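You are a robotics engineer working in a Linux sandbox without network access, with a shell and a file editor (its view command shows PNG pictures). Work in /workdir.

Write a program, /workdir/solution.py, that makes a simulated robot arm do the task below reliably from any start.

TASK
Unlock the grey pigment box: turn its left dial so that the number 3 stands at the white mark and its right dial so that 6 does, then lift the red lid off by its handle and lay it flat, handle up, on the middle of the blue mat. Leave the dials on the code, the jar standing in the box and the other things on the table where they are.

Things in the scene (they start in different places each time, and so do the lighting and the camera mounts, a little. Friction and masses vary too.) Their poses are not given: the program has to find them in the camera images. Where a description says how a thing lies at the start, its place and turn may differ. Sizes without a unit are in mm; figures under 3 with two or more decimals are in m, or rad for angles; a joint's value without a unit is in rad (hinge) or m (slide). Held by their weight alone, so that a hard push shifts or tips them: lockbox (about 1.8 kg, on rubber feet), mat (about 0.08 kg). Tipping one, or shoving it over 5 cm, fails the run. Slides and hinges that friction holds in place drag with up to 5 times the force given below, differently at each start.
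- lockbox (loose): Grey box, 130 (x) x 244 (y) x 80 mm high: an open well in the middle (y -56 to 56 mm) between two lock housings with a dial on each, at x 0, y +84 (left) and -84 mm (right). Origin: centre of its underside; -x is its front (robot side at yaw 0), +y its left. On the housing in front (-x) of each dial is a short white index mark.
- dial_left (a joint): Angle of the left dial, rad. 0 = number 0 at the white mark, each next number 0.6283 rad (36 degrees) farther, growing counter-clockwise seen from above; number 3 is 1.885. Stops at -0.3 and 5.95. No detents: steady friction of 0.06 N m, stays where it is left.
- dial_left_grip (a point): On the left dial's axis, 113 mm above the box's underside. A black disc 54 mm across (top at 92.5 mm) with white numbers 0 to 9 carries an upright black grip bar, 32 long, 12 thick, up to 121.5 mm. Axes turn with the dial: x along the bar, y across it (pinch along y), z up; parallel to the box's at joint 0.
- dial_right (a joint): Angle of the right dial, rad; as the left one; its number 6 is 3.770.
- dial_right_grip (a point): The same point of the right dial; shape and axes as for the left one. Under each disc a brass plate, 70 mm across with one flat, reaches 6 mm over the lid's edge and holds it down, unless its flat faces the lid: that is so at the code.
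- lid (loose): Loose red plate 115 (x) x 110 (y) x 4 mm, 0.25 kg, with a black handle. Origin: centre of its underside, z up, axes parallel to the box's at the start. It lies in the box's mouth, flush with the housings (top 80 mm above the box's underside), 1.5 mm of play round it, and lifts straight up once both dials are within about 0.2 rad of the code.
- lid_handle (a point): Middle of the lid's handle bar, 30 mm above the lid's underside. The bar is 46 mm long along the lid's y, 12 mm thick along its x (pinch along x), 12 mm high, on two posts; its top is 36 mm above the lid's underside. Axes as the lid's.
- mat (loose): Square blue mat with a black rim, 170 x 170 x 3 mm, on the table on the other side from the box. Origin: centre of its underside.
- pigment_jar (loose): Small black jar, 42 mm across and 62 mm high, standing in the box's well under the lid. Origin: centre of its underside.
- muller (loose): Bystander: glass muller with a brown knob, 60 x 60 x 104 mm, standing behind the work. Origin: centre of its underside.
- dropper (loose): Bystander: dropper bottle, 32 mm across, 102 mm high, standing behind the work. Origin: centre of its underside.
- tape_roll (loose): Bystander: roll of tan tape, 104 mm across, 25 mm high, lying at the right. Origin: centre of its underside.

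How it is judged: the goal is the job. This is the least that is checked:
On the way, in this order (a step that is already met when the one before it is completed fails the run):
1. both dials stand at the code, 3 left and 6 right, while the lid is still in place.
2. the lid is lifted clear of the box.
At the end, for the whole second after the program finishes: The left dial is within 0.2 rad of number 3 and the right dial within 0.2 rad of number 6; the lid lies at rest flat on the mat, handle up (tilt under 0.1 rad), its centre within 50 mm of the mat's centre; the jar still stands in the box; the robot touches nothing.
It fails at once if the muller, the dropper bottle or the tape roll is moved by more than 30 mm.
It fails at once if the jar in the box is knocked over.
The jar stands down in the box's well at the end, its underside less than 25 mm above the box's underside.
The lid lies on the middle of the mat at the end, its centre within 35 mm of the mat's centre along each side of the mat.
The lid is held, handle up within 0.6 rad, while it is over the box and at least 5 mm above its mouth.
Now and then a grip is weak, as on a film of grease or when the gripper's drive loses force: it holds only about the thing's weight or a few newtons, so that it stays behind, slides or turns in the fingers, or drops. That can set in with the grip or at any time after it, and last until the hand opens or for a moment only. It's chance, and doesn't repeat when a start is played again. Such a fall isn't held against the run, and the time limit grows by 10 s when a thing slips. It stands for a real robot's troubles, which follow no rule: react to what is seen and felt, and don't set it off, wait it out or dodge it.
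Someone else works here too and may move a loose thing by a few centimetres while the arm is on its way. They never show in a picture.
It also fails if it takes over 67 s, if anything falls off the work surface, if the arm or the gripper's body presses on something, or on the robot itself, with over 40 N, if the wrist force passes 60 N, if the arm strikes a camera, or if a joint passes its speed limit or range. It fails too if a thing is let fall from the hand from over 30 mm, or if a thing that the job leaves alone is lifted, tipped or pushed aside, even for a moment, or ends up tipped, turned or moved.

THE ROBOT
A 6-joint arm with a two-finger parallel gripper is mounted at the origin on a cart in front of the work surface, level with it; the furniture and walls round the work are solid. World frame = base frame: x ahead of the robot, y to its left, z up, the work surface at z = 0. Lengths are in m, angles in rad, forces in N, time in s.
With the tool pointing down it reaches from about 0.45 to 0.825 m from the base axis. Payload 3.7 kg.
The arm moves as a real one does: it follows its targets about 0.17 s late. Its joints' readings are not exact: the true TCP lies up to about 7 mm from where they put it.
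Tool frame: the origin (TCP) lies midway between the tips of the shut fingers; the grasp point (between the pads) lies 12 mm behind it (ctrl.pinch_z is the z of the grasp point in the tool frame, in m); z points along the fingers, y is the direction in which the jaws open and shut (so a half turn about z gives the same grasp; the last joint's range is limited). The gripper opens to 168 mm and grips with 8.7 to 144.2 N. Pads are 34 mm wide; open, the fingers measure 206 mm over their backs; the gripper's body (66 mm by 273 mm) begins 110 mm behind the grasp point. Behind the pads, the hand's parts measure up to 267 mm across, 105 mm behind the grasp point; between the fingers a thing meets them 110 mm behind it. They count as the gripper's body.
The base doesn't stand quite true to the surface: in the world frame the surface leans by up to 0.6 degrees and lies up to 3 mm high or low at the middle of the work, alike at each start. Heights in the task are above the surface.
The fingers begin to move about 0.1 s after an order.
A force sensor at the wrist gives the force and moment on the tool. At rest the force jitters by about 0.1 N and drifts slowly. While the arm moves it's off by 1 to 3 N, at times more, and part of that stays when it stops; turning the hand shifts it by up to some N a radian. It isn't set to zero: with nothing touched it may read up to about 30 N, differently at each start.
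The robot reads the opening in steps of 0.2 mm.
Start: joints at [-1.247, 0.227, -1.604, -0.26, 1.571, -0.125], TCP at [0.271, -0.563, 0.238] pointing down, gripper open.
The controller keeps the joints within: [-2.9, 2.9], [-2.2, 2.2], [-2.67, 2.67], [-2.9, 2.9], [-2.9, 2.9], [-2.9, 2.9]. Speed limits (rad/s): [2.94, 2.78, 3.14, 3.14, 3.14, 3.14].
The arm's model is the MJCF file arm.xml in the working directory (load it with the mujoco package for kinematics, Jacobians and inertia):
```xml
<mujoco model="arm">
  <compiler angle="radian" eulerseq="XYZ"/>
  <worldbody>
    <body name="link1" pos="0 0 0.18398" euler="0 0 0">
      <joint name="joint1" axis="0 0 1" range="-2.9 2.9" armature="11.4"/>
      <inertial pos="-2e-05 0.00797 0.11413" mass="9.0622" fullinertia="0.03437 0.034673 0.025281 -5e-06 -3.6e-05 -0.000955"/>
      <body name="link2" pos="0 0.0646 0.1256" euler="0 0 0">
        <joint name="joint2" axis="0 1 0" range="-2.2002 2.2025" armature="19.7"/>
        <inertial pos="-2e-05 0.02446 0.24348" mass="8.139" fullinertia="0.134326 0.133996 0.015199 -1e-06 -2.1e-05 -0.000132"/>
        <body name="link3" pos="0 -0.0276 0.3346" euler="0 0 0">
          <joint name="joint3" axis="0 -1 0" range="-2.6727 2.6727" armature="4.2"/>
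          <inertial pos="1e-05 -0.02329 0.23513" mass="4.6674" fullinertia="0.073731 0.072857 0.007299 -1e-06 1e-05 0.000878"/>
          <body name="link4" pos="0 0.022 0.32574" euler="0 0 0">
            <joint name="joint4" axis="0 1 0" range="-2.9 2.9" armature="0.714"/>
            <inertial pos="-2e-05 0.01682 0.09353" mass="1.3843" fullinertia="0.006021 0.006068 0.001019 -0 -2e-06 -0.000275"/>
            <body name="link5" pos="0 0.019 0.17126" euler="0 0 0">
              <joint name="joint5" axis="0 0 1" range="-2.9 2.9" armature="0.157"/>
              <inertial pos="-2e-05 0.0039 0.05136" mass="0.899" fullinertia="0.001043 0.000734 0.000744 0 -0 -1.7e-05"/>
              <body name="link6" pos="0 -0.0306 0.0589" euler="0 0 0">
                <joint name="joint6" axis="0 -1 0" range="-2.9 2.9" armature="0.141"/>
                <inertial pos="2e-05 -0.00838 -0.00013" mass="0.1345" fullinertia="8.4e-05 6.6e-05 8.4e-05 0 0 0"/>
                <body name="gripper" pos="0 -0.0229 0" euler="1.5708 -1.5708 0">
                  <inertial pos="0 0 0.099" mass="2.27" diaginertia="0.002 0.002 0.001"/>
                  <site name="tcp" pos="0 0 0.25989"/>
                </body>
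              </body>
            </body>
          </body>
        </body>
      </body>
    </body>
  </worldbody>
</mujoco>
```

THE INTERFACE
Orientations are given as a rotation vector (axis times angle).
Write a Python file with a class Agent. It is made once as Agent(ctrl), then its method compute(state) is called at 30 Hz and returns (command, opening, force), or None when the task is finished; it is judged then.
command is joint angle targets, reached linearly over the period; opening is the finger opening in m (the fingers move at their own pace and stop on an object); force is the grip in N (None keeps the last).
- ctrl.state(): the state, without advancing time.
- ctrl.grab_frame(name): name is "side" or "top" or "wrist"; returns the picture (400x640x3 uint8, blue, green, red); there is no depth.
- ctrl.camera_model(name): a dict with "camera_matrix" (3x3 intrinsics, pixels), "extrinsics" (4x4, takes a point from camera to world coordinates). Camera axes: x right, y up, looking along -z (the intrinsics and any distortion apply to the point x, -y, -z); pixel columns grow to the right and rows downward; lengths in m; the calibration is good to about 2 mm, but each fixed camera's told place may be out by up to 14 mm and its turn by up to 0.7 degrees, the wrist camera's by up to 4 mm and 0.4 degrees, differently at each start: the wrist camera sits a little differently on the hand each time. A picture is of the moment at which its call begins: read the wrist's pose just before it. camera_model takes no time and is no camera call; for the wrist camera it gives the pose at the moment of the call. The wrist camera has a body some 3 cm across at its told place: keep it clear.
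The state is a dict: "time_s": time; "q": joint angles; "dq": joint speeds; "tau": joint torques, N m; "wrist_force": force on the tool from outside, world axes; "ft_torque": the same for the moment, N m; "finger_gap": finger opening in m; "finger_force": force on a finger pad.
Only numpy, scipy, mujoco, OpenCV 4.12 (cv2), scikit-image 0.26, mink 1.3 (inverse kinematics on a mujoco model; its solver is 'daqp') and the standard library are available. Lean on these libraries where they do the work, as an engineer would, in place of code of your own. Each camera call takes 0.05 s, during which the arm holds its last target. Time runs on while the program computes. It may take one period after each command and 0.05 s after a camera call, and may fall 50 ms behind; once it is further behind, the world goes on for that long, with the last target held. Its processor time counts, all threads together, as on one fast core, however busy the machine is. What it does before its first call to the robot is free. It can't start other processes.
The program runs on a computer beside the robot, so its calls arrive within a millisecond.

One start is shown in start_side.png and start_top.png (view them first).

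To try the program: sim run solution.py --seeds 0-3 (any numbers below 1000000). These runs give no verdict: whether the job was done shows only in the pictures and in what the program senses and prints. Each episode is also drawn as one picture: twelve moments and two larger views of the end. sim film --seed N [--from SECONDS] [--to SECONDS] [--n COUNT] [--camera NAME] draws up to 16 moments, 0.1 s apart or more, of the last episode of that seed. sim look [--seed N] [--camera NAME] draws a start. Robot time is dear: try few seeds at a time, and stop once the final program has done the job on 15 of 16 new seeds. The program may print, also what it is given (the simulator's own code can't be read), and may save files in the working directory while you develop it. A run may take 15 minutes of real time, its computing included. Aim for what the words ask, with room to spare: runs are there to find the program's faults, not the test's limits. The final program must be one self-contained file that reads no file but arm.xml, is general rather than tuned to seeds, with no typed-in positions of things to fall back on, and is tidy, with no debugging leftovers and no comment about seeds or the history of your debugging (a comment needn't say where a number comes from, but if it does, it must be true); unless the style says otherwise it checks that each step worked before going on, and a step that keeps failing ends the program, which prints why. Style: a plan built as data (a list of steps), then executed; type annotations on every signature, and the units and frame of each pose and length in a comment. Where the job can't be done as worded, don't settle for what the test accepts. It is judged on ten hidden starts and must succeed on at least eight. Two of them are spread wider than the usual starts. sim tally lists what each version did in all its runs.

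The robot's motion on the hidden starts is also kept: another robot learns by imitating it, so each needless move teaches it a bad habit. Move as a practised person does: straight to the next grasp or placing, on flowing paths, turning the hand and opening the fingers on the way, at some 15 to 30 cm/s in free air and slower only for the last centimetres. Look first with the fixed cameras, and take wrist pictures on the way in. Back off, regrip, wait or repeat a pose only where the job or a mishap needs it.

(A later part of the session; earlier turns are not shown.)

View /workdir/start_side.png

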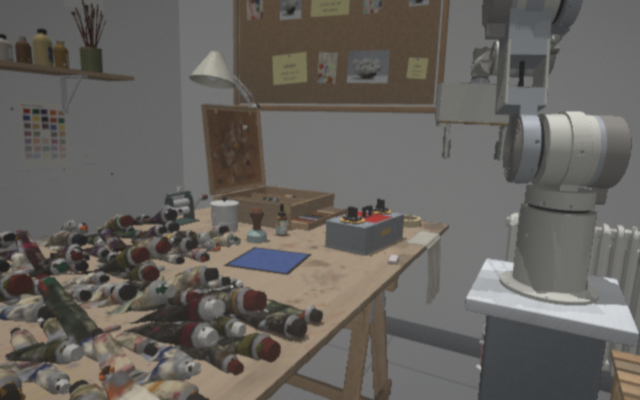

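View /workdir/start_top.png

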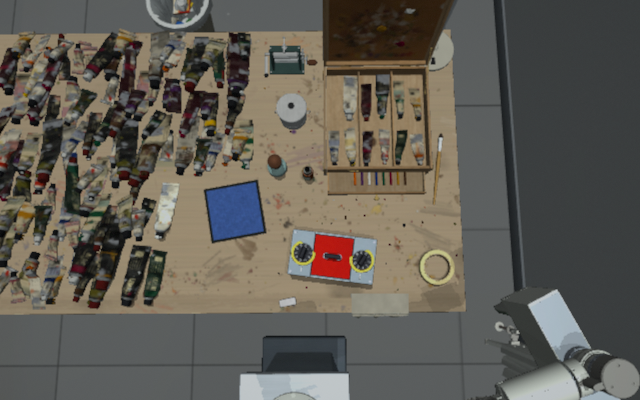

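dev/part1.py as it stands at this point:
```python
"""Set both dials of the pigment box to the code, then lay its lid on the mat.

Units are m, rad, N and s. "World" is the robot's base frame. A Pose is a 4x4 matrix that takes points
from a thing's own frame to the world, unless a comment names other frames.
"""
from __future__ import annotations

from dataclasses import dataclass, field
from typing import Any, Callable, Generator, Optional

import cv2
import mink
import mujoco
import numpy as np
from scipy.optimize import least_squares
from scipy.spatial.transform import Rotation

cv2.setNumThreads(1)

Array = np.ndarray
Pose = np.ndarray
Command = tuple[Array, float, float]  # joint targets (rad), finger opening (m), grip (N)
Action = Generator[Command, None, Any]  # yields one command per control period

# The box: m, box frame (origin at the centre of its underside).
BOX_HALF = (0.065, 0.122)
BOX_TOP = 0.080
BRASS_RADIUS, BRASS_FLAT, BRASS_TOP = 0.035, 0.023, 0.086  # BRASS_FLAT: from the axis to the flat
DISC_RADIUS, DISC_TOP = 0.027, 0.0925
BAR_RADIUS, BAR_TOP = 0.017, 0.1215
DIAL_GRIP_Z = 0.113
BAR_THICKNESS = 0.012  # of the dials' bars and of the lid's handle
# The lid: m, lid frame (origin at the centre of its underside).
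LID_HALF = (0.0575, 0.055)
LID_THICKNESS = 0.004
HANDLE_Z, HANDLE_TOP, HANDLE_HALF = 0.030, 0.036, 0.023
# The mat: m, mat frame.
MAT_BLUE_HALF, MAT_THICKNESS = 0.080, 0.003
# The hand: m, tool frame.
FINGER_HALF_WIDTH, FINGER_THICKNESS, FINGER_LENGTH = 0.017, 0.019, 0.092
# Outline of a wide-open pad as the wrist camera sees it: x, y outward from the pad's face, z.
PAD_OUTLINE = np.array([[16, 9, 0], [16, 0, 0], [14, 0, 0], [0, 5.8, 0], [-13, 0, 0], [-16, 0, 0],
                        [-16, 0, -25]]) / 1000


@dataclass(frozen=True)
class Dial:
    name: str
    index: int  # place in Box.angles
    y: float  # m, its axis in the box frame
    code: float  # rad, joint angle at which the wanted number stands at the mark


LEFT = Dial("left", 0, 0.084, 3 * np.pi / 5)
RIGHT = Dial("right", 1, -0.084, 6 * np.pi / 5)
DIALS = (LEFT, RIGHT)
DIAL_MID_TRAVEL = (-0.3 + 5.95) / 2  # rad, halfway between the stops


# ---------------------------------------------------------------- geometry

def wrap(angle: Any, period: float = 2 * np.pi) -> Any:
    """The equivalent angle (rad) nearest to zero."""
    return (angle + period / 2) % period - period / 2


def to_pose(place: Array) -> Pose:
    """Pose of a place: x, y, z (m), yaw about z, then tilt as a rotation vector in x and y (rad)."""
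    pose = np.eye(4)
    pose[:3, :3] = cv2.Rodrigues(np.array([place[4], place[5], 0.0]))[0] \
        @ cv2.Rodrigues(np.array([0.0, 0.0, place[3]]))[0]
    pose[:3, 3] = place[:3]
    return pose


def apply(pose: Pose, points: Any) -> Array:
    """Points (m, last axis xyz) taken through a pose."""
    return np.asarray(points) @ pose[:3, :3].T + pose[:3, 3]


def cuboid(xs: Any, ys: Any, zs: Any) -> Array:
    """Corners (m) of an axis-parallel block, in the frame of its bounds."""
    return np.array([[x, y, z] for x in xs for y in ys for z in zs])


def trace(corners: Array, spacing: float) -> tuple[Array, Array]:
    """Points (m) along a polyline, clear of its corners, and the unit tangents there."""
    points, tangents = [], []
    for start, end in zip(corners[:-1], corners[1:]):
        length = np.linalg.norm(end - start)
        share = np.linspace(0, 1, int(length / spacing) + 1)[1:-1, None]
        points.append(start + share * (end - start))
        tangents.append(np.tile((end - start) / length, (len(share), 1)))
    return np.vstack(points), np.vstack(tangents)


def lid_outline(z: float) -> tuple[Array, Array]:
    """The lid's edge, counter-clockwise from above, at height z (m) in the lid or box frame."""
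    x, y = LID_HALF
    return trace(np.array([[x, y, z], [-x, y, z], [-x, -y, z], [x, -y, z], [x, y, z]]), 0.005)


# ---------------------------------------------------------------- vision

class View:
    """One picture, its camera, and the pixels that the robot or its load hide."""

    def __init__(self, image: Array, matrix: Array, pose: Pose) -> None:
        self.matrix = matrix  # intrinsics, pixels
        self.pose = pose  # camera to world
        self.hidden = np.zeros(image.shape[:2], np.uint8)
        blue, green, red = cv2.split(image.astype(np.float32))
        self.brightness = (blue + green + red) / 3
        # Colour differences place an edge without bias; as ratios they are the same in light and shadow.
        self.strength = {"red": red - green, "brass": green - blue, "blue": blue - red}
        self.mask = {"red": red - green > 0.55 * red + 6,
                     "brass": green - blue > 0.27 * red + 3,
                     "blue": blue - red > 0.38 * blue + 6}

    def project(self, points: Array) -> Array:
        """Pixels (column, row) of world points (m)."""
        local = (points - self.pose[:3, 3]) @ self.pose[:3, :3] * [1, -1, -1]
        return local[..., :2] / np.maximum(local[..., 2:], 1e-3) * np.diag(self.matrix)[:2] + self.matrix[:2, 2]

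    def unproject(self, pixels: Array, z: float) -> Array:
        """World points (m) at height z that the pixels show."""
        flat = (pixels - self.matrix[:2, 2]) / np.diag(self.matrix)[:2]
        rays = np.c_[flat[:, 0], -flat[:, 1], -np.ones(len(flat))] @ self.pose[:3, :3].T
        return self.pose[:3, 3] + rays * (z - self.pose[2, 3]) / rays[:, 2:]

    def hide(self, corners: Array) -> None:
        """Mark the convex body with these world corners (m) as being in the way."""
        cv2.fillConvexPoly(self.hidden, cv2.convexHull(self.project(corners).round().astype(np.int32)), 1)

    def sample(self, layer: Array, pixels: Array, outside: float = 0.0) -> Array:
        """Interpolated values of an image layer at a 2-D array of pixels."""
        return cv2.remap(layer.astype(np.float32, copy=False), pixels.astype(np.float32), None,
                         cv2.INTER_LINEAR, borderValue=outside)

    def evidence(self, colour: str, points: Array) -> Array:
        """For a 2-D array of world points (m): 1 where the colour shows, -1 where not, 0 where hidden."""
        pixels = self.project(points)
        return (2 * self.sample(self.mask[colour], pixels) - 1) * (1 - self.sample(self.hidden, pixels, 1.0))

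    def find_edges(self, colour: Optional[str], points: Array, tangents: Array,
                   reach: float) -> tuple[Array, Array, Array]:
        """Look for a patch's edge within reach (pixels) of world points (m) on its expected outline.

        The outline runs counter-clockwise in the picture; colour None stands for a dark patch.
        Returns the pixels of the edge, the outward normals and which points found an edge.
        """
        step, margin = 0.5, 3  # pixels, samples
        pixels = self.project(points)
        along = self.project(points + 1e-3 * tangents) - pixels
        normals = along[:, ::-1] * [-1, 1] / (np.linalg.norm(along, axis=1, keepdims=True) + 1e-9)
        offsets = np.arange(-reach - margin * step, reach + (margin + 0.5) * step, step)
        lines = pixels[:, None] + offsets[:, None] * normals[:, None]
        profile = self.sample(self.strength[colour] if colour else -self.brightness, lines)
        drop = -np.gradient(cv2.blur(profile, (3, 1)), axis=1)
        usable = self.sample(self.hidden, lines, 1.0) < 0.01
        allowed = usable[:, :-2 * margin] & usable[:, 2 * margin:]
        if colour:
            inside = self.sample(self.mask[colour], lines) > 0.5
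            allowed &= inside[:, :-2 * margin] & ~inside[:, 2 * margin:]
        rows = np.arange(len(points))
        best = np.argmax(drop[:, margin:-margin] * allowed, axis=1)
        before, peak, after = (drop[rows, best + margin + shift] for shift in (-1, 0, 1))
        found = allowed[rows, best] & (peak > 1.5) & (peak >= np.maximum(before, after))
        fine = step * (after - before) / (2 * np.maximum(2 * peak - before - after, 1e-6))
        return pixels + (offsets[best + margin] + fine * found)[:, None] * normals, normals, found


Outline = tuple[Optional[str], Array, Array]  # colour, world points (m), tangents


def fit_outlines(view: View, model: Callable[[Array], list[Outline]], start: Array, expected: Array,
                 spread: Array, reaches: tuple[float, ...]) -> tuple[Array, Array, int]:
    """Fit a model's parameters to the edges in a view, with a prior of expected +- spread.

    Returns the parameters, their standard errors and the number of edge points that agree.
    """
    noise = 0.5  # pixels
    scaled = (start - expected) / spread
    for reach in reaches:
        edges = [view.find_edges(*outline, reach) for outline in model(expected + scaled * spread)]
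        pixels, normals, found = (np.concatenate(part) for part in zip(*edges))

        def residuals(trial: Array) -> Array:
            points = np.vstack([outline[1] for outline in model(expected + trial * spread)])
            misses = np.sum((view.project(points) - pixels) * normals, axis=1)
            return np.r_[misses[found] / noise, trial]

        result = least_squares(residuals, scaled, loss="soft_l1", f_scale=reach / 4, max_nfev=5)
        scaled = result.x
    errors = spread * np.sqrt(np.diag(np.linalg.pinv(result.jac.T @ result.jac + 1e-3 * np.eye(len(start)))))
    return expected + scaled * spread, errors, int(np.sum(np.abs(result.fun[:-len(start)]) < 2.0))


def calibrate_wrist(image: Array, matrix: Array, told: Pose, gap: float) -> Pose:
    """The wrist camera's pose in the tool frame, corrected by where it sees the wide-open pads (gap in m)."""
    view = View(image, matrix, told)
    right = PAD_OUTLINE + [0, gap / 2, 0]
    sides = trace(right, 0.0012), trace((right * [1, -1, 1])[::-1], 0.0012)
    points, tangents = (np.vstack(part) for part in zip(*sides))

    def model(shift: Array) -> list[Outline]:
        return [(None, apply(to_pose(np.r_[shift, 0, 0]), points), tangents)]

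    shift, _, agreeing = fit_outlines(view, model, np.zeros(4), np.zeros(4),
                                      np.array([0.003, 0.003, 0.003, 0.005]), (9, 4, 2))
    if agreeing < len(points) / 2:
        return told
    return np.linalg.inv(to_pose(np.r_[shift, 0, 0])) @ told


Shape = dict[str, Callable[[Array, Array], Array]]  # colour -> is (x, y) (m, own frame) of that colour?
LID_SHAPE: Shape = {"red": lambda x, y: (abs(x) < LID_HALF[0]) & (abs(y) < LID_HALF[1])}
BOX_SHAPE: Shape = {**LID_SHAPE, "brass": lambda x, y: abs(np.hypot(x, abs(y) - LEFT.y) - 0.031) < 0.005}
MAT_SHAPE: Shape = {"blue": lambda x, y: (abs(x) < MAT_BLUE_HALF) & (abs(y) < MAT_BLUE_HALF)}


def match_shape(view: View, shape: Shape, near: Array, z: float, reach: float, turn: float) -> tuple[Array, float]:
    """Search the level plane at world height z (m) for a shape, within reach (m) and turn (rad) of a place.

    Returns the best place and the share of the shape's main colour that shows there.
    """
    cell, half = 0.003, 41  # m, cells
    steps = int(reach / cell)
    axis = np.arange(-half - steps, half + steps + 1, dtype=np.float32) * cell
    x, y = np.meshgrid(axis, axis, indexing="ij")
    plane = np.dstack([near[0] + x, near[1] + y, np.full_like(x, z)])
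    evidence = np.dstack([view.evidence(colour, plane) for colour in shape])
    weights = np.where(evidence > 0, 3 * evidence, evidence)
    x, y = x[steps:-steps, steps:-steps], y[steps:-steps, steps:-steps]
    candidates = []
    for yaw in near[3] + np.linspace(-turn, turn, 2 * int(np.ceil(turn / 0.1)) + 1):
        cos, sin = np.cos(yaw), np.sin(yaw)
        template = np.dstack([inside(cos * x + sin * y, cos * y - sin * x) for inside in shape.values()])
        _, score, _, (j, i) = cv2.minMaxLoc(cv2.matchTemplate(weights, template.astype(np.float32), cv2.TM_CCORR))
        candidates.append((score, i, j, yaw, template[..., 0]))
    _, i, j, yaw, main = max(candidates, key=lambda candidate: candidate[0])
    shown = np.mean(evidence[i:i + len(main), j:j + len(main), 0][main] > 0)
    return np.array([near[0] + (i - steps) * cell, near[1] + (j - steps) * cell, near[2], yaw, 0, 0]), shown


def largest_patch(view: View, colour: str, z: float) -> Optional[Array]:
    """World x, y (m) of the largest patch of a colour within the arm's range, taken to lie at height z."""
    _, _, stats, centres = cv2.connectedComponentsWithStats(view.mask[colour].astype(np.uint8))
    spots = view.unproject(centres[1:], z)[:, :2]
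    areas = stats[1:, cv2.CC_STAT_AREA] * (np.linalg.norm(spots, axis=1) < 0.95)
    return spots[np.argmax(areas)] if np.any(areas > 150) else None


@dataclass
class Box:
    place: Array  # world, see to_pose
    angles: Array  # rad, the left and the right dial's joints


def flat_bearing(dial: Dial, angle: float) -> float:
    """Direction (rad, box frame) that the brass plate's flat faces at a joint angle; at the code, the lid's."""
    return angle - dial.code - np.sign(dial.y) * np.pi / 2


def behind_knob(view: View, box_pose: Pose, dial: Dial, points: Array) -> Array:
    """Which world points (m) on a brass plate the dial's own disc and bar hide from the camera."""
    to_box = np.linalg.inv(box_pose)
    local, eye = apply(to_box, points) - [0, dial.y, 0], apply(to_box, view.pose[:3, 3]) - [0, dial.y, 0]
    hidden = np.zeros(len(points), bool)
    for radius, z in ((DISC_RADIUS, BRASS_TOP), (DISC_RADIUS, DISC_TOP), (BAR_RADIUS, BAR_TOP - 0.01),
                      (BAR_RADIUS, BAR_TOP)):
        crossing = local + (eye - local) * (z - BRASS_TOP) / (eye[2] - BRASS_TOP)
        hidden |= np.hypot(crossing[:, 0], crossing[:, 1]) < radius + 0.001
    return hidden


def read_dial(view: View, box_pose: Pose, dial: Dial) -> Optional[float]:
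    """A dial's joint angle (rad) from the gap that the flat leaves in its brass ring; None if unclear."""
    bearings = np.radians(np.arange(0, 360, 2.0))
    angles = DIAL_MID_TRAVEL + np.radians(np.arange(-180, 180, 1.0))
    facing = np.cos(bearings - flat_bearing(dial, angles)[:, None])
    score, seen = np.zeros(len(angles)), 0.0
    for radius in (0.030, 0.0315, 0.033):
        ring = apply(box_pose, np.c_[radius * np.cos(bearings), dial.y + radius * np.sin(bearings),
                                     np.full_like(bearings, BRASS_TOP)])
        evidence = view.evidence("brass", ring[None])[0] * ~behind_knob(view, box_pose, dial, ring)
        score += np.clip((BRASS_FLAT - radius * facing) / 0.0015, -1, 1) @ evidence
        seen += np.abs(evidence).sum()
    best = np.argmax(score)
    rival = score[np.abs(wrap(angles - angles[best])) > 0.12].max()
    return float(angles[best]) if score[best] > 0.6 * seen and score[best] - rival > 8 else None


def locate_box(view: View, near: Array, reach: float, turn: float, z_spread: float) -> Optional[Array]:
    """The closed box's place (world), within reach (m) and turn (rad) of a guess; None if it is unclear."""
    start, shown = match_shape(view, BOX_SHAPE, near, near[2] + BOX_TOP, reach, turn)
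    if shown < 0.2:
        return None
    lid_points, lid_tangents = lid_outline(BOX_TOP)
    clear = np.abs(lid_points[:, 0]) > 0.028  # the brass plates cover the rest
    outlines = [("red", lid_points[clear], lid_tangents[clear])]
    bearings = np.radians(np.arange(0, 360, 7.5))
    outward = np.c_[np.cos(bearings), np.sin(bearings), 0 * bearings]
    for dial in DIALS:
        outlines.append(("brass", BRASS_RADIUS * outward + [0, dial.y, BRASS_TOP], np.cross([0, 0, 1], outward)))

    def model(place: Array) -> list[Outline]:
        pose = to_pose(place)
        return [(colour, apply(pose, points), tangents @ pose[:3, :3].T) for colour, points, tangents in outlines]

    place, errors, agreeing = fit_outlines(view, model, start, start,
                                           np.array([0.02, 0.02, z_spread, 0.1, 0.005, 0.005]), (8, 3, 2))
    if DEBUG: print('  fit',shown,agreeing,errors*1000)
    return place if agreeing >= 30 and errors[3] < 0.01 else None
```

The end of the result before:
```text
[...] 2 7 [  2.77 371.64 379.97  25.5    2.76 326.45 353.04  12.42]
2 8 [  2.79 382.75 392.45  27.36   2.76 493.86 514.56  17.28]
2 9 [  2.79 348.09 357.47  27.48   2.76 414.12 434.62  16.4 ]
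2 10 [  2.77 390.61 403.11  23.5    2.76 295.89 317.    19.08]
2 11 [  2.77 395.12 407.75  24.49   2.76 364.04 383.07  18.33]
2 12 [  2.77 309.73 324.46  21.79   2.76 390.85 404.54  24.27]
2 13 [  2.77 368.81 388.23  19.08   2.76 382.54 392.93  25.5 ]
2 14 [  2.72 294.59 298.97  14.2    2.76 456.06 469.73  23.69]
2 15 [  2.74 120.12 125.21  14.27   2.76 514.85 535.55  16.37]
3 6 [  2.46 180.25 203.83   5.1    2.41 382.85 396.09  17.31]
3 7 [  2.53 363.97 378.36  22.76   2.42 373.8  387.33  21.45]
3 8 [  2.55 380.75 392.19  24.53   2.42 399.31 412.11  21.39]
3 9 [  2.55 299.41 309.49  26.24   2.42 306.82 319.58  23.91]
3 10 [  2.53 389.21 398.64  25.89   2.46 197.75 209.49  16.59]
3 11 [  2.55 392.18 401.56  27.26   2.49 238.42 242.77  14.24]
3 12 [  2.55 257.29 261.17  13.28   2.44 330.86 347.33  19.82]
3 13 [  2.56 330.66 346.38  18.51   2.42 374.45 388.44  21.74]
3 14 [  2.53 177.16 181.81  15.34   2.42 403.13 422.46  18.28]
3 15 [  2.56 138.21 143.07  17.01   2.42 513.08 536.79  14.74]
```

```bash
cd /workdir; python - <<'E'
s=open('dev/part1.py').read()
s=s.replace("0.035, 0.023, 0.086","0.0353, 0.022, 0.086")
s=s[:s.index("def locate_box(")]
s=s.replace('''@dataclass
class Box:
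    place: Array  # world, see to_pose
    angles: Array  # rad, the left and the right dial's joints


''','').replace("    index: int  # place in Box.angles\n","").replace('"left", 0,','"left",').replace('"right", 1,','"right",')
s=s.replace('''def apply(pose''','''def to_place(pose: Pose) -> Array:
    """The inverse of to_pose."""
    x, y, z = pose[:3, 2]
    tilt = np.array([-y, x, 0.0]) / np.sinc(np.arccos(np.clip(z, -1, 1)) / np.pi)
    level = cv2.Rodrigues(-tilt)[0] @ pose[:3, :3]
    return np.r_[pose[:3, 3], np.arctan2(level[1, 0], level[0, 0]), tilt[:2]]


def apply(pose''')
s=s.replace('''BOX_SHAPE: Shape = {**LID_SHAPE, "brass": lambda x, y: abs(np.hypot(x, abs(y) - LEFT.y) - 0.031) < 0.005}''','''OPEN_BOX_SHAPE: Shape = {"brass": lambda x, y: abs(np.hypot(x, abs(y) - LEFT.y) - 0.031) < 0.005}''')
s=s.replace("score[best] - rival > 8","score[best] - rival > 11")
s+='''def rigid_model(outlines: list[Outline]) -> Callable[[Array], list[Outline]]:
    """A model that sets outlines, given in a thing's own frame, at a place in the world."""
    def model(place: Array) -> list[Outline]:
        pose = to_pose(place)
        return [(colour, apply(pose, points), tangents @ pose[:3, :3].T) for colour, points, tangents in outlines]
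    return model


def locate_box(view: View, near: Array, reach: float, turn: float, z_spread: float, closed: bool) -> Optional[Array]:
    """The box's place (world), within reach (m) and turn (rad) of a guess; None if it is unclear.

    z_spread (m) is how far its height may differ from the guess.
    """
    bearings = np.radians(np.arange(0, 360, 7.5))
    outward = np.c_[np.cos(bearings), np.sin(bearings), 0 * bearings]
    outlines = [("brass", BRASS_RADIUS * outward + [0, dial.y, BRASS_TOP], np.cross([0, 0, 1], outward))
                for dial in DIALS]
    shape = OPEN_BOX_SHAPE
    if closed:
        points, tangents = lid_outline(BOX_TOP)
        clear = np.abs(points[:, 0]) > 0.028  # the brass plates cover the rest
        outlines.append(("red", points[clear], tangents[clear]))
        shape = {**LID_SHAPE, **OPEN_BOX_SHAPE}
    start, shown = match_shape(view, shape, near, near[2] + (BOX_TOP if closed else BRASS_TOP), reach, turn)
    if shown < 0.2:
        return None
    place, errors, agreeing = fit_outlines(view, rigid_model(outlines), start, start,
                                           np.array([0.02, 0.02, z_spread, 0.1, 0.005, 0.005]), (7, 2.5))
    return place if agreeing >= (45 if closed else 30) and errors[3] < 0.01 else None


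def locate_mat(view: View, near: Array, reach: float, turn: float) -> Optional[Array]:
    """The mat's place (world), within reach (m) and turn (rad) of a guess; None if too little of it shows."""
    place, shown = match_shape(view, MAT_SHAPE, near, near[2] + MAT_THICKNESS, reach, turn)
    return place if shown > 0.15 else None


def refine_lid(view: View, near: Array) -> Optional[Array]:
    """The lid's place (world) from its edges, given a guess good to about a centimetre; None if unclear."""
    model = rigid_model([("red", *lid_outline(LID_THICKNESS))])
    place, errors, agreeing = fit_outlines(view, model, near, near,
                                           np.array([0.01, 0.01, 0.01, 0.1, 0.1, 0.1]), (14, 3))
    return place if agreeing >= 30 and errors[2] < 0.003 else None


'''
open('dev/part1.py','w').write(s)
E
cat > dev/part2.py <<'E'
# ---------------------------------------------------------------- motion

PERIOD = 1 / 30  # s
CAMERA_TIME = 0.05  # s for which a camera call holds the arm's target
LAG = 0.17  # s by which the arm follows its targets
RAMP = 0.4  # s that a stroke takes to reach its speed, and to stop
TRAVEL_SPEED, NEAR_SPEED, TOUCH_SPEED = 0.27, 0.11, 0.02  # m/s
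TURN_SPEED = 1.4  # rad/s
WRIST_RANGE = 2.5  # rad that the last joint may turn either way, which keeps the camera from under the forearm
POINT_DOWN = np.diag([1.0, -1.0, -1.0, 1.0])  # tool frame to the frame of its place
ALL, HEIGHT, ACROSS = np.ones(6), np.eye(6)[2], 1 - np.eye(6)[2]  # which coordinates of a place a move changes


@dataclass(frozen=True)
class Stroke:
    """A smooth change of place. Strokes that overlap in time add up to one flowing path."""
    change: Array  # m and rad, world
    start: float  # s
    cruise: float  # s that it would take at full speed

    @property
    def end(self) -> float:
        return self.start + self.cruise + RAMP

    def remaining(self, time: float) -> Array:
        """The part of the change still to come at a time (s)."""
        def ramped(elapsed: float) -> float:
            share = min(max(elapsed / RAMP, 0.0), 1.0)
            return RAMP * (share ** 3 - share ** 4 / 2) + max(elapsed - RAMP, 0.0)
        elapsed = time - self.start
        return self.change * (1 - (ramped(elapsed) - ramped(elapsed - self.cruise)) / self.cruise)


class Arm:
    """Moves the hand between places: the TCP's position and the turn of the hand from pointing down (world)."""

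    def __init__(self, ctrl: Any) -> None:
        model = mujoco.MjModel.from_xml_path("arm.xml")
        self.commanded, self.measured = mink.Configuration(model), mink.Configuration(model)
        self.task = mink.FrameTask("tcp", "site", position_cost=1.0, orientation_cost=0.3, lm_damping=1e-4)
        self.limits = [mink.ConfigurationLimit(model),
                       mink.VelocityLimit(model, {model.joint(i).name: 0.06 for i in range(model.njnt)})]
        self.ctrl = ctrl
        self.state = ctrl.state()
        self.commanded.update(self.state["q"])
        self.goal = self.place()  # where the hand will be once all strokes are over
        self.strokes: list[Stroke] = []
        self.opening, self.grip = self.state["finger_gap"], 30.0  # m, N

    @property
    def time(self) -> float:
        return self.state["time_s"]

    @property
    def gap(self) -> float:
        return self.state["finger_gap"]

    @property
    def force(self) -> Array:
        return self.state["wrist_force"]

    def tool(self) -> Pose:
        """The tool frame's pose by the joints' readings."""
        self.measured.update(self.state["q"])
        return self.measured.get_transform_frame_to_world("tcp", "site").as_matrix()

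    def place(self) -> Array:
        return to_place(self.tool() @ POINT_DOWN)

    def target(self, time: float) -> Array:
        """The place on the planned path at a time (s)."""
        return self.goal - sum((stroke.remaining(time) for stroke in self.strokes), np.zeros(6))

    def move(self, place: Array, speed: float, axes: Array = ALL, delay: float = 0.0) -> Stroke:
        """Add a stroke that brings the goal's chosen coordinates to a place, at a speed (m/s), after a delay (s)."""
        change = (place - self.goal) * axes
        cruise = max(np.linalg.norm(change[:3]) / speed, np.linalg.norm(change[3:]) / TURN_SPEED, 0.05)
        self.goal = self.goal + change
        self.strokes = [stroke for stroke in self.strokes if stroke.end > self.time]
        self.strokes.append(Stroke(change, self.time + delay, cruise))
        return self.strokes[-1]

    def halt(self, touching: bool = False) -> None:
        """Drop the planned path; when touching something, also the way by which the arm lags."""
        self.goal, self.strokes = self.place() if touching else self.target(self.time), []

    def give_way(self, force: Array) -> None:
        """For one period, let the path drift with a sideways force (N, world) so that nothing is strained."""
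        size = np.linalg.norm(force[:2])
        if size > 3.0:
            self.goal[:2] += force[:2] / size * min(size - 3.0, 15.0) * 0.0004 * PERIOD

    def command(self, lead: float = 0.0) -> Command:
        """The command for the coming period, aimed lead (s) farther along the path."""
        self.task.set_target(mink.SE3.from_matrix(to_pose(self.target(self.time + PERIOD + lead)) @ POINT_DOWN))
        for _ in range(3):
            step = mink.solve_ik(self.commanded, [self.task], 1.0, "daqp", 1e-8, limits=self.limits)
            self.commanded.integrate_inplace(step, 1.0)
        return self.commanded.q, self.opening, self.grip

    def moving(self) -> bool:
        return any(stroke.end + LAG > self.time for stroke in self.strokes)

    def run_while(self, condition: Callable[[], bool], limit: float = 8.0) -> Action:
        """Follow the path while a condition holds, for at most limit (s)."""
        deadline = self.time + limit
        while condition() and self.time < deadline:
            yield self.command()


def within_wrist_range(yaw: float, spot: Array) -> float:
    """The nearest hand yaw (rad, world) that the last joint allows over a spot (m, world)."""
    bearing = np.arctan2(spot[1], spot[0])
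    return float(np.clip(yaw, bearing - WRIST_RANGE, bearing + WRIST_RANGE))


def pick_half_turns(grasp: Array, present: float, turn: float) -> float:
    """What to add to a grasp's yaw (rad) to be nearest to the present yaw and have room to turn on."""
    def cost(extra: float) -> float:
        ends = grasp[3] + extra + np.array([0.0, turn])
        excess = [abs(yaw - within_wrist_range(yaw, grasp)) for yaw in ends]
        return abs(ends[0] - present) + 100 * excess[0] + 10 * excess[1]
    return min(np.pi * np.arange(-4, 5), key=cost)


# ---------------------------------------------------------------- the job

OPENING = 0.042  # m between the fingers on the way to a bar
HOVER = 0.042  # m above a grasp at which the fingertips pass over everything on the box
CARRY_HEIGHT = 0.145  # m of the lid's underside above the table, clear of the dials' bars
DIAL_GRIP, LID_GRIP = 45.0, 30.0  # N
DIAL_TOLERANCE = 0.11  # rad
MAT_TOLERANCE = 0.022  # m between the centres of lid and mat
MOVED_REACH = 0.07  # m within which a thing that someone may have moved is looked for
LOOK_INTERVAL = 0.35  # s between wrist pictures on the way in
ATTEMPTS = 4


class Mishap(Exception):
    """A step went wrong in a way that trying again may mend."""


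@dataclass(frozen=True)
class Step:
    name: str
    act: Callable[[], Action]
    done: Callable[[], bool]


class Job:
    """What is known of the scene, and the actions that the plan is made of."""

    def __init__(self, ctrl: Any) -> None:
        self.arm = Arm(ctrl)
        self.ctrl = ctrl
        self.mount: Optional[Pose] = None  # wrist camera to tool frame
        self.box: Optional[Array] = None  # places, world
        self.mat: Optional[Array] = None
        self.lid: Optional[Array] = None  # None as long as it lies in the box's mouth
        self.angles: dict[Dial, Optional[float]] = dict.fromkeys(DIALS)  # rad, joint angles
        self.held: Optional[Pose] = None  # lid to tool frame, while it is in the hand
        self.lifted = False
        self.laid = False

    def plan(self) -> list[Step]:
        return [
            Step("find the box and the mat", self.survey, lambda: self.box is not None and self.mat is not None),
            Step("set the right dial", lambda: self.set_dial(RIGHT), lambda: self.at_code(RIGHT)),
            Step("set the left dial", lambda: self.set_dial(LEFT), lambda: self.at_code(LEFT)),
            Step("grasp the lid", self.grasp_lid, lambda: self.held is not None or self.laid),
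            Step("lift the lid", self.lift_lid, lambda: self.lifted or self.laid),
            Step("lay the lid on the mat", self.lay_lid, lambda: self.laid),
        ]

    def at_code(self, dial: Dial) -> bool:
        return self.angles[dial] is not None and abs(self.angles[dial] - dial.code) < DIAL_TOLERANCE

    # Looking

    def top_view(self) -> View:
        camera = self.ctrl.camera_model("top")
        view = View(self.ctrl.grab_frame("top"), camera["camera_matrix"], camera["extrinsics"])
        self.arm.state = self.ctrl.state()
        return view

    def wrist_view(self) -> Action:
        """Take a wrist picture without breaking stride; returns its View and the tool's pose at that moment."""
        arm = self.arm
        yield arm.command(lead=CAMERA_TIME / 2)
        arm.state = self.ctrl.state()
        tool, half_gap, camera = arm.tool(), arm.gap / 2, self.ctrl.camera_model("wrist")
        view = View(self.ctrl.grab_frame("wrist"), camera["camera_matrix"], tool @ self.mount)
        arm.state = self.ctrl.state()
        margin = 0.002  # m
        width = FINGER_HALF_WIDTH + margin
        for side in (-1, 1):
            faces = side * np.array([half_gap - margin, half_gap + FINGER_THICKNESS + margin])
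            view.hide(apply(tool, cuboid((-width, width), faces, (margin, -FINGER_LENGTH))))
        view.hide(apply(tool, cuboid((-0.1, width), (-0.2, 0.2), (-FINGER_LENGTH,))))
        return view, tool

    def note_box(self, view: View, place: Optional[Array]) -> bool:
        """Take over a sighting of the box, with each dial that can be read."""
        if place is None:
            return False
        self.box = place
        for dial in DIALS:
            angle = read_dial(view, to_pose(place), dial)
            if angle is not None:
                self.angles[dial] = angle
        return True

    def look_at_box(self) -> Action:
        view, _ = yield from self.wrist_view()
        return self.note_box(view, locate_box(view, self.box, MOVED_REACH, 0.3, 0.005, self.lid is None))

    def survey(self) -> Action:
        """Find box and mat from above, and the wrist camera's true seat on the hand."""
        arm = self.arm
        if self.mount is None:
            camera = self.ctrl.camera_model("wrist")
            told = np.linalg.inv(arm.tool()) @ camera["extrinsics"]
            self.mount = calibrate_wrist(self.ctrl.grab_frame("wrist"), camera["camera_matrix"], told, arm.gap)
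            yield arm.command()
        view = self.top_view()
        lid, mat = largest_patch(view, "red", BOX_TOP), largest_patch(view, "blue", MAT_THICKNESS)
        if lid is None or mat is None:
            raise Mishap("the top camera does not show both the lid and the mat")
        self.note_box(view, locate_box(view, np.r_[lid, 0, 0, 0, 0], 0.012, 1.5, 1e-5, True))
        self.mat = locate_mat(view, np.r_[mat, 0, 0, 0, 0], 0.012, np.pi / 4)
        arm.state = self.ctrl.state()

    # Grasping

    def grasp_place(self, bar: Pose, depth: float) -> Array:
        """The hand's place that pinches across y of a bar's frame, its grasp point depth (m) below the origin."""
        return to_place(bar @ to_pose(np.array([0, 0, self.ctrl.pinch_z - depth, 0, 0, 0])))

    def reach(self, grasp: Callable[[], Array], look: Callable[[], Action], turn: float = 0.0) -> Action:
        """Bring the open fingers round a bar in one sweep, steering by wrist pictures.

        grasp gives the hand's place by what is known so far; turn (rad) is how far the hand will turn on.
        """
        arm = self.arm
        arm.opening = OPENING
        yaw = grasp()[3] + pick_half_turns(grasp(), arm.goal[3], turn)

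        def aim(height: float) -> Array:
            place = grasp()
            place[:3] += height * to_pose(place)[:3, 2]
            place[3] = yaw + wrap(place[3] - yaw, np.pi)
            return place

        def distance() -> float:
            way = arm.goal - arm.target(arm.time)
            return max(np.linalg.norm(way[:3]), 0.15 * abs(way[3]))

        if arm.goal[2] < aim(HOVER)[2] - 0.01:
            rise = arm.move(aim(HOVER), TRAVEL_SPEED / 2, HEIGHT)
            arm.move(aim(HOVER), TRAVEL_SPEED, ACROSS, delay=rise.cruise - 0.1)
        else:
            arm.move(aim(HOVER), TRAVEL_SPEED)
        looked, seen, misses = arm.time + 0.2, -np.inf, 0
        while distance() > 0.025 or arm.time - seen > LOOK_INTERVAL:
            if distance() < 0.22 and arm.time - looked > LOOK_INTERVAL - 0.1:
                if (yield from look()):
                    seen = arm.time
                    arm.move(aim(HOVER), TRAVEL_SPEED)
                elif not arm.moving() and (misses := misses + 1) > 1:
                    raise Mishap("the wrist camera does not show it")
                looked = arm.time
            yield arm.command()

        descent = arm.move(aim(0.0), NEAR_SPEED)
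        rest = arm.force
        yield from arm.run_while(lambda: arm.time < descent.start + 0.25)
        if (yield from look()):
            if np.linalg.norm((aim(0.0) - arm.goal)[:2]) > 0.008:
                raise Mishap("it has been moved")
            arm.move(aim(0.0), NEAR_SPEED)
        while np.linalg.norm((arm.goal - arm.place())[:3]) > 0.004 and arm.moving():
            if np.linalg.norm(arm.force - rest) > 12.0:
                arm.halt(touching=True)
                raise Mishap("the fingers met something on the way down")
            yield arm.command()

    def has_bar(self) -> bool:
        return abs(self.arm.gap - BAR_THICKNESS) < 0.004

    def pinch(self, grip: float) -> Action:
        """Close on a bar with a grip (N); returns the wrist force (N, world) from just before the touch."""
        arm = self.arm
        arm.opening, arm.grip = 0.0, grip
        readings = [arm.force]
        deadline = arm.time + 1.0
        while arm.time < deadline and arm.state["finger_force"] < 0.7 * grip:
            yield arm.command()
            if arm.gap > BAR_THICKNESS + 0.008:
                readings.append(arm.force)
        if not self.has_bar():
            raise Mishap(f"the fingers closed to {arm.gap * 1000:.0f} mm")
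        if arm.state["finger_force"] < 0.5 * grip:
            raise Mishap("the grip is weak")
        return np.mean(readings[-4:], axis=0)

    def release(self) -> Action:
        """Open the fingers far enough for the hand to leave."""
        arm = self.arm
        arm.opening, self.held, self.lifted = OPENING, None, False
        yield from arm.run_while(lambda: arm.gap < BAR_THICKNESS + 0.005, limit=1.0)

    # The dials

    def set_dial(self, dial: Dial) -> Action:
        arm = self.arm

        def angle() -> float:
            return dial.code if self.angles[dial] is None else self.angles[dial]

        def grasp() -> Array:
            spot = apply(to_pose(self.box), [0, dial.y, DIAL_GRIP_Z])
            return self.grasp_place(to_pose(np.r_[spot, self.box[3] + angle(), 0, 0]), -0.001)

        def look() -> Action:
            return (yield from self.look_at_box()) and self.angles[dial] is not None

        yield from self.reach(grasp, look, dial.code - angle())
        rest = yield from self.pinch(DIAL_GRIP)

        start = angle() + wrap(arm.goal[3] - self.box[3] - angle(), np.pi)  # the pads have squared the bar
        end = arm.goal.copy()
        end[3] = within_wrist_range(end[3] + dial.code - start, end)
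        turn = arm.move(end, NEAR_SPEED)
        while arm.time < turn.end + LAG / 2:
            arm.give_way(arm.force - rest)
            if not self.has_bar() or np.linalg.norm(arm.force - rest) > 35.0:
                self.angles[dial] = start + turn.change[3] + wrap(arm.place()[3] - end[3])
                arm.halt(touching=True)
                raise Mishap("the dial does not follow the hand")
            yield arm.command()
        self.angles[dial] = start + turn.change[3]
        arm.opening = OPENING
        yield from arm.run_while(lambda: True, limit=0.06)
        yield from self.look_at_box()
        yield from self.release()

    # The lid

    def lid_pose(self) -> Pose:
        if self.lid is not None:
            return to_pose(self.lid)
        return to_pose(np.r_[apply(to_pose(self.box), [0, 0, BOX_TOP - LID_THICKNESS]), self.box[3], 0, 0])

    def grasp_lid(self) -> Action:
        handle = to_pose(np.array([0, 0, HANDLE_Z, np.pi / 2, 0, 0]))
        yield from self.reach(lambda: self.grasp_place(self.lid_pose() @ handle, 0.002), self.look_at_box)
        self.rest = yield from self.pinch(LID_GRIP)
        self.held = np.linalg.inv(self.arm.tool()) @ self.lid_pose()

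    def check_hold(self) -> None:
        if not self.has_bar():
            raise Mishap("the lid has slipped from the fingers")

    def lift_lid(self) -> Action:
        arm = self.arm
        height = self.box[2] + CARRY_HEIGHT - self.lid_pose()[2, 3]
        rise = arm.move(arm.goal + HEIGHT * height, NEAR_SPEED)
        while arm.time < rise.end - 0.4:
            self.check_hold()
            arm.give_way(arm.force - self.rest)
            if arm.force[2] - self.rest[2] < -14.0:
                arm.halt(touching=True)
                raise Mishap("the lid is caught")
            yield arm.command()
        self.lid, self.lifted = to_place(arm.tool() @ self.held), True

    def look_past_lid(self) -> Action:
        """See how the lid sits in the hand and where the mat lies."""
        view, tool = yield from self.wrist_view()
        lid = refine_lid(view, to_place(tool @ self.held))
        if lid is not None:
            self.held = np.linalg.inv(tool) @ to_pose(lid)
        x, y = np.array(LID_HALF) + 0.003
        view.hide(apply(tool @ self.held, cuboid((-x, x), (-y, y), (0, LID_THICKNESS))))
        mat = locate_mat(view, np.r_[self.mat[:2], self.box[2], self.mat[3:]], MOVED_REACH, 0.3)
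        if mat is not None:
            self.mat = mat

    def lay_lid(self) -> Action:
        arm = self.arm

        def aim(height: float) -> Array:
            """The hand's place that has the lid a height (m) above the middle of the mat."""
            place = np.r_[0, 0, 0, within_wrist_range(arm.goal[3], self.mat), 0, 0]
            offset = (to_pose(place) @ POINT_DOWN @ self.held)[:3, 3]
            place[:3] = np.r_[self.mat[:2], self.box[2] + MAT_THICKNESS + height] - offset
            return place

        sweep = arm.move(aim(0.0), TRAVEL_SPEED, ACROSS)
        arm.move(aim(0.008), 0.2, HEIGHT, delay=sweep.cruise)
        looked = arm.time
        while arm.target(arm.time)[2] > arm.goal[2] + 0.006:
            self.check_hold()
            if arm.time - looked > LOOK_INTERVAL:
                yield from self.look_past_lid()
                arm.move(aim(0.008), TRAVEL_SPEED)
                looked = arm.time
            yield arm.command()
        arm.move(aim(-0.012), TOUCH_SPEED, HEIGHT)
        forces = []
        while arm.moving():
            self.check_hold()
            forces.append(arm.force[2])
            if len(forces) > 6 and forces[-1] - np.median(forces[-8:-2]) > 4.0:
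                break
            yield arm.command()
        arm.halt(touching=True)
        self.lid = to_place(arm.tool() @ self.held)
        self.laid = True
        yield from self.release()
        arm.move(arm.goal + HEIGHT * 0.08, 0.2)
        yield from arm.run_while(arm.moving)
        view, _ = yield from self.wrist_view()
        print('lid', refine_lid(view, self.lid), 'mat', self.mat)

    def recover(self) -> Action:
        self.arm.halt()
        yield from self.release()


def execute(job: Job, plan: list[Step]) -> Action:
    """Work on the first step that is not done until all are; give up on one that keeps failing."""
    tries = dict.fromkeys(plan, 0)
    why = "it did not have the wanted effect"
    while step := next((step for step in plan if not step.done()), None):
        tries[step] += 1
        if tries[step] > ATTEMPTS:
            print(f"Giving up: could not {step.name}: {why}.")
            return
        try:
            for command in step.act():
                yield command
                undone = [earlier.name for earlier in plan[:plan.index(step)] if not earlier.done()]
                if undone:
                    raise Mishap(f"first {undone[0]} again")
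        except Mishap as mishap:
            why = str(mishap)
            print(f"{job.arm.time:.1f} s, {step.name}: {why}.")
            yield from job.recover()
    print("Done: the dials are on the code and the lid lies on the mat.")


class Agent:
    def __init__(self, ctrl: Any) -> None:
        self.job = Job(ctrl)
        self.commands = execute(self.job, self.job.plan())

    def compute(self, state: dict[str, Any]) -> Optional[Command]:
        self.job.arm.state = state
        return next(self.commands, None)
E
cat > dev/logger.py <<'E'


import pickle as _p, time as _t, traceback as _tb
np.set_printoptions(precision=4,suppress=True,linewidth=200)
class _Ctrl:
    def __init__(s,c): s.c=c; s.pinch_z=c.pinch_z; s.fr=[]
    def state(s): return s.c.state()
    def camera_model(s,n): return s.c.camera_model(n)
    def grab_frame(s,n):
        st=s.c.state();m=s.c.camera_model(n);im=s.c.grab_frame(n);s.fr.append((n,st,m,im));return im
_A=Agent
class Agent(_A):
    def __init__(s,c):
        s.c=_Ctrl(c);s.log=[];super().__init__(s.c);s.id=None
    def save(s):
        _p.dump((s.c.fr,s.log,s.job.mount),open(f'/workdir/dev/logs/{s.id}.pkl','wb'))
    def compute(s,st):
        if s.id is None: s.id='%05d'%(abs(st['wrist_force'][0])*1000); print('log',s.id)
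        t=_t.process_time()
        try: r=super().compute(st)
        except Exception:
            print(_tb.format_exc()); r=None
        j=s.job;cp=lambda a:None if a is None else np.array(a)
        g=j.commands if hasattr(j,'commands') else s.commands;names=[]
        s.log.append(dict(st=j.arm.state,place=j.arm.place(),tgt=j.arm.target(j.arm.time),box=cp(j.box),mat=cp(j.mat),lid=cp(j.lid),held=cp(j.held),ang=list(j.angles.values()),op=j.arm.opening,cpu=_t.process_time()-t,nf=len(s.c.fr)))
        if r is None:
            print('end angles',j.angles.values(),'lid',j.lid,'mat',j.mat);s.save()
        return r
E
cat > dev/show.py <<'E'
import pickle,sys,numpy as np
np.set_printoptions(precision=1,suppress=True,linewidth=250,formatter={'float':lambda x:'%6.1f'%x})
fr,log,mount=pickle.load(open(f'/workdir/dev/logs/{sys.argv[1]}.pkl','rb'))
a,b,k=(float(x) for x in (sys.argv[2:5] or (0,99,2)))
F0=log[0]['st']['wrist_force'];nf=0
for i,l in enumerate(log):
    st=l['st'];new=l['nf']!=nf;nf=l['nf']
    if not a<=st['time_s']<=b: continue
    if i%int(k)==0 or new:
        print('%5.2f'%st['time_s'],l['place'][:4]*1000,st['wrist_force']-F0,'%5.1f %4.1f'%(st['finger_gap']*1000,st['finger_force']),end=' ')
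        if new and l['box'] is not None:
            print('#%d cpu%d'%(nf-1,l['cpu']*1000),*( ('H',l['held'][:3,3]*1000,l['held'][:2,2]*1000,'M',l['mat'][:4]*1000) if l['held'] is not None else ('B',l['box']*1000,np.array(l['ang'],float)*100)),end='')
        print()
E
mkdir -p dev/logs; cat > dev/go.sh <<'E'
cd /workdir; cat solution.py dev/logger.py > dev/try.py; sim run dev/try.py --seeds $1
E
cat dev/part1.py dev/part2.py > solution.py; sh dev/go.sh 2-3
```

```text
seed 2: stopped at 17.00 s: the force at the wrist passed 60 N (17.0 s, 0.05 s of it while the program computed)
  peaks (forces smoothed over 0.04 s; joint_speed as a share of its limit): {'wrist_N': 60.49, 'joint_speed': 0.61}; upsets: ['mat was moved 19 mm at 15.2 s']
  printed:
    log 00640
    11.4 s, lift the lid: the lid has slipped from the fingers.
seed 3: ran (15.73 s, 0.05 s of it while the program computed)
  peaks (forces smoothed over 0.04 s; joint_speed as a share of its limit): {'wrist_N': 38.24, 'joint_speed': 0.59}; upsets: ['mat was moved 25 mm at 5.7 s']
  printed:
    log 07802
    lid [ 0.5664  0.174   0.      0.0255 -0.0053  0.0109] mat [0.5652 0.1738 0.     0.     0.     0.    ]
    Done: the dials are on the code and the lid lies on the mat.
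    end angles dict_values([1.8999754964430056, 3.767477796076938]) lid [ 0.5654  0.174  -0.001   0.0278 -0.021   0.0256] mat [0.5652 0.1738 0.     0.     0.     0.    ]
seed 2 drawn, picture: /workdir/pics/film_8_2.png
seed 3 drawn, picture: /workdir/pics/film_8_3.png
2 run
```

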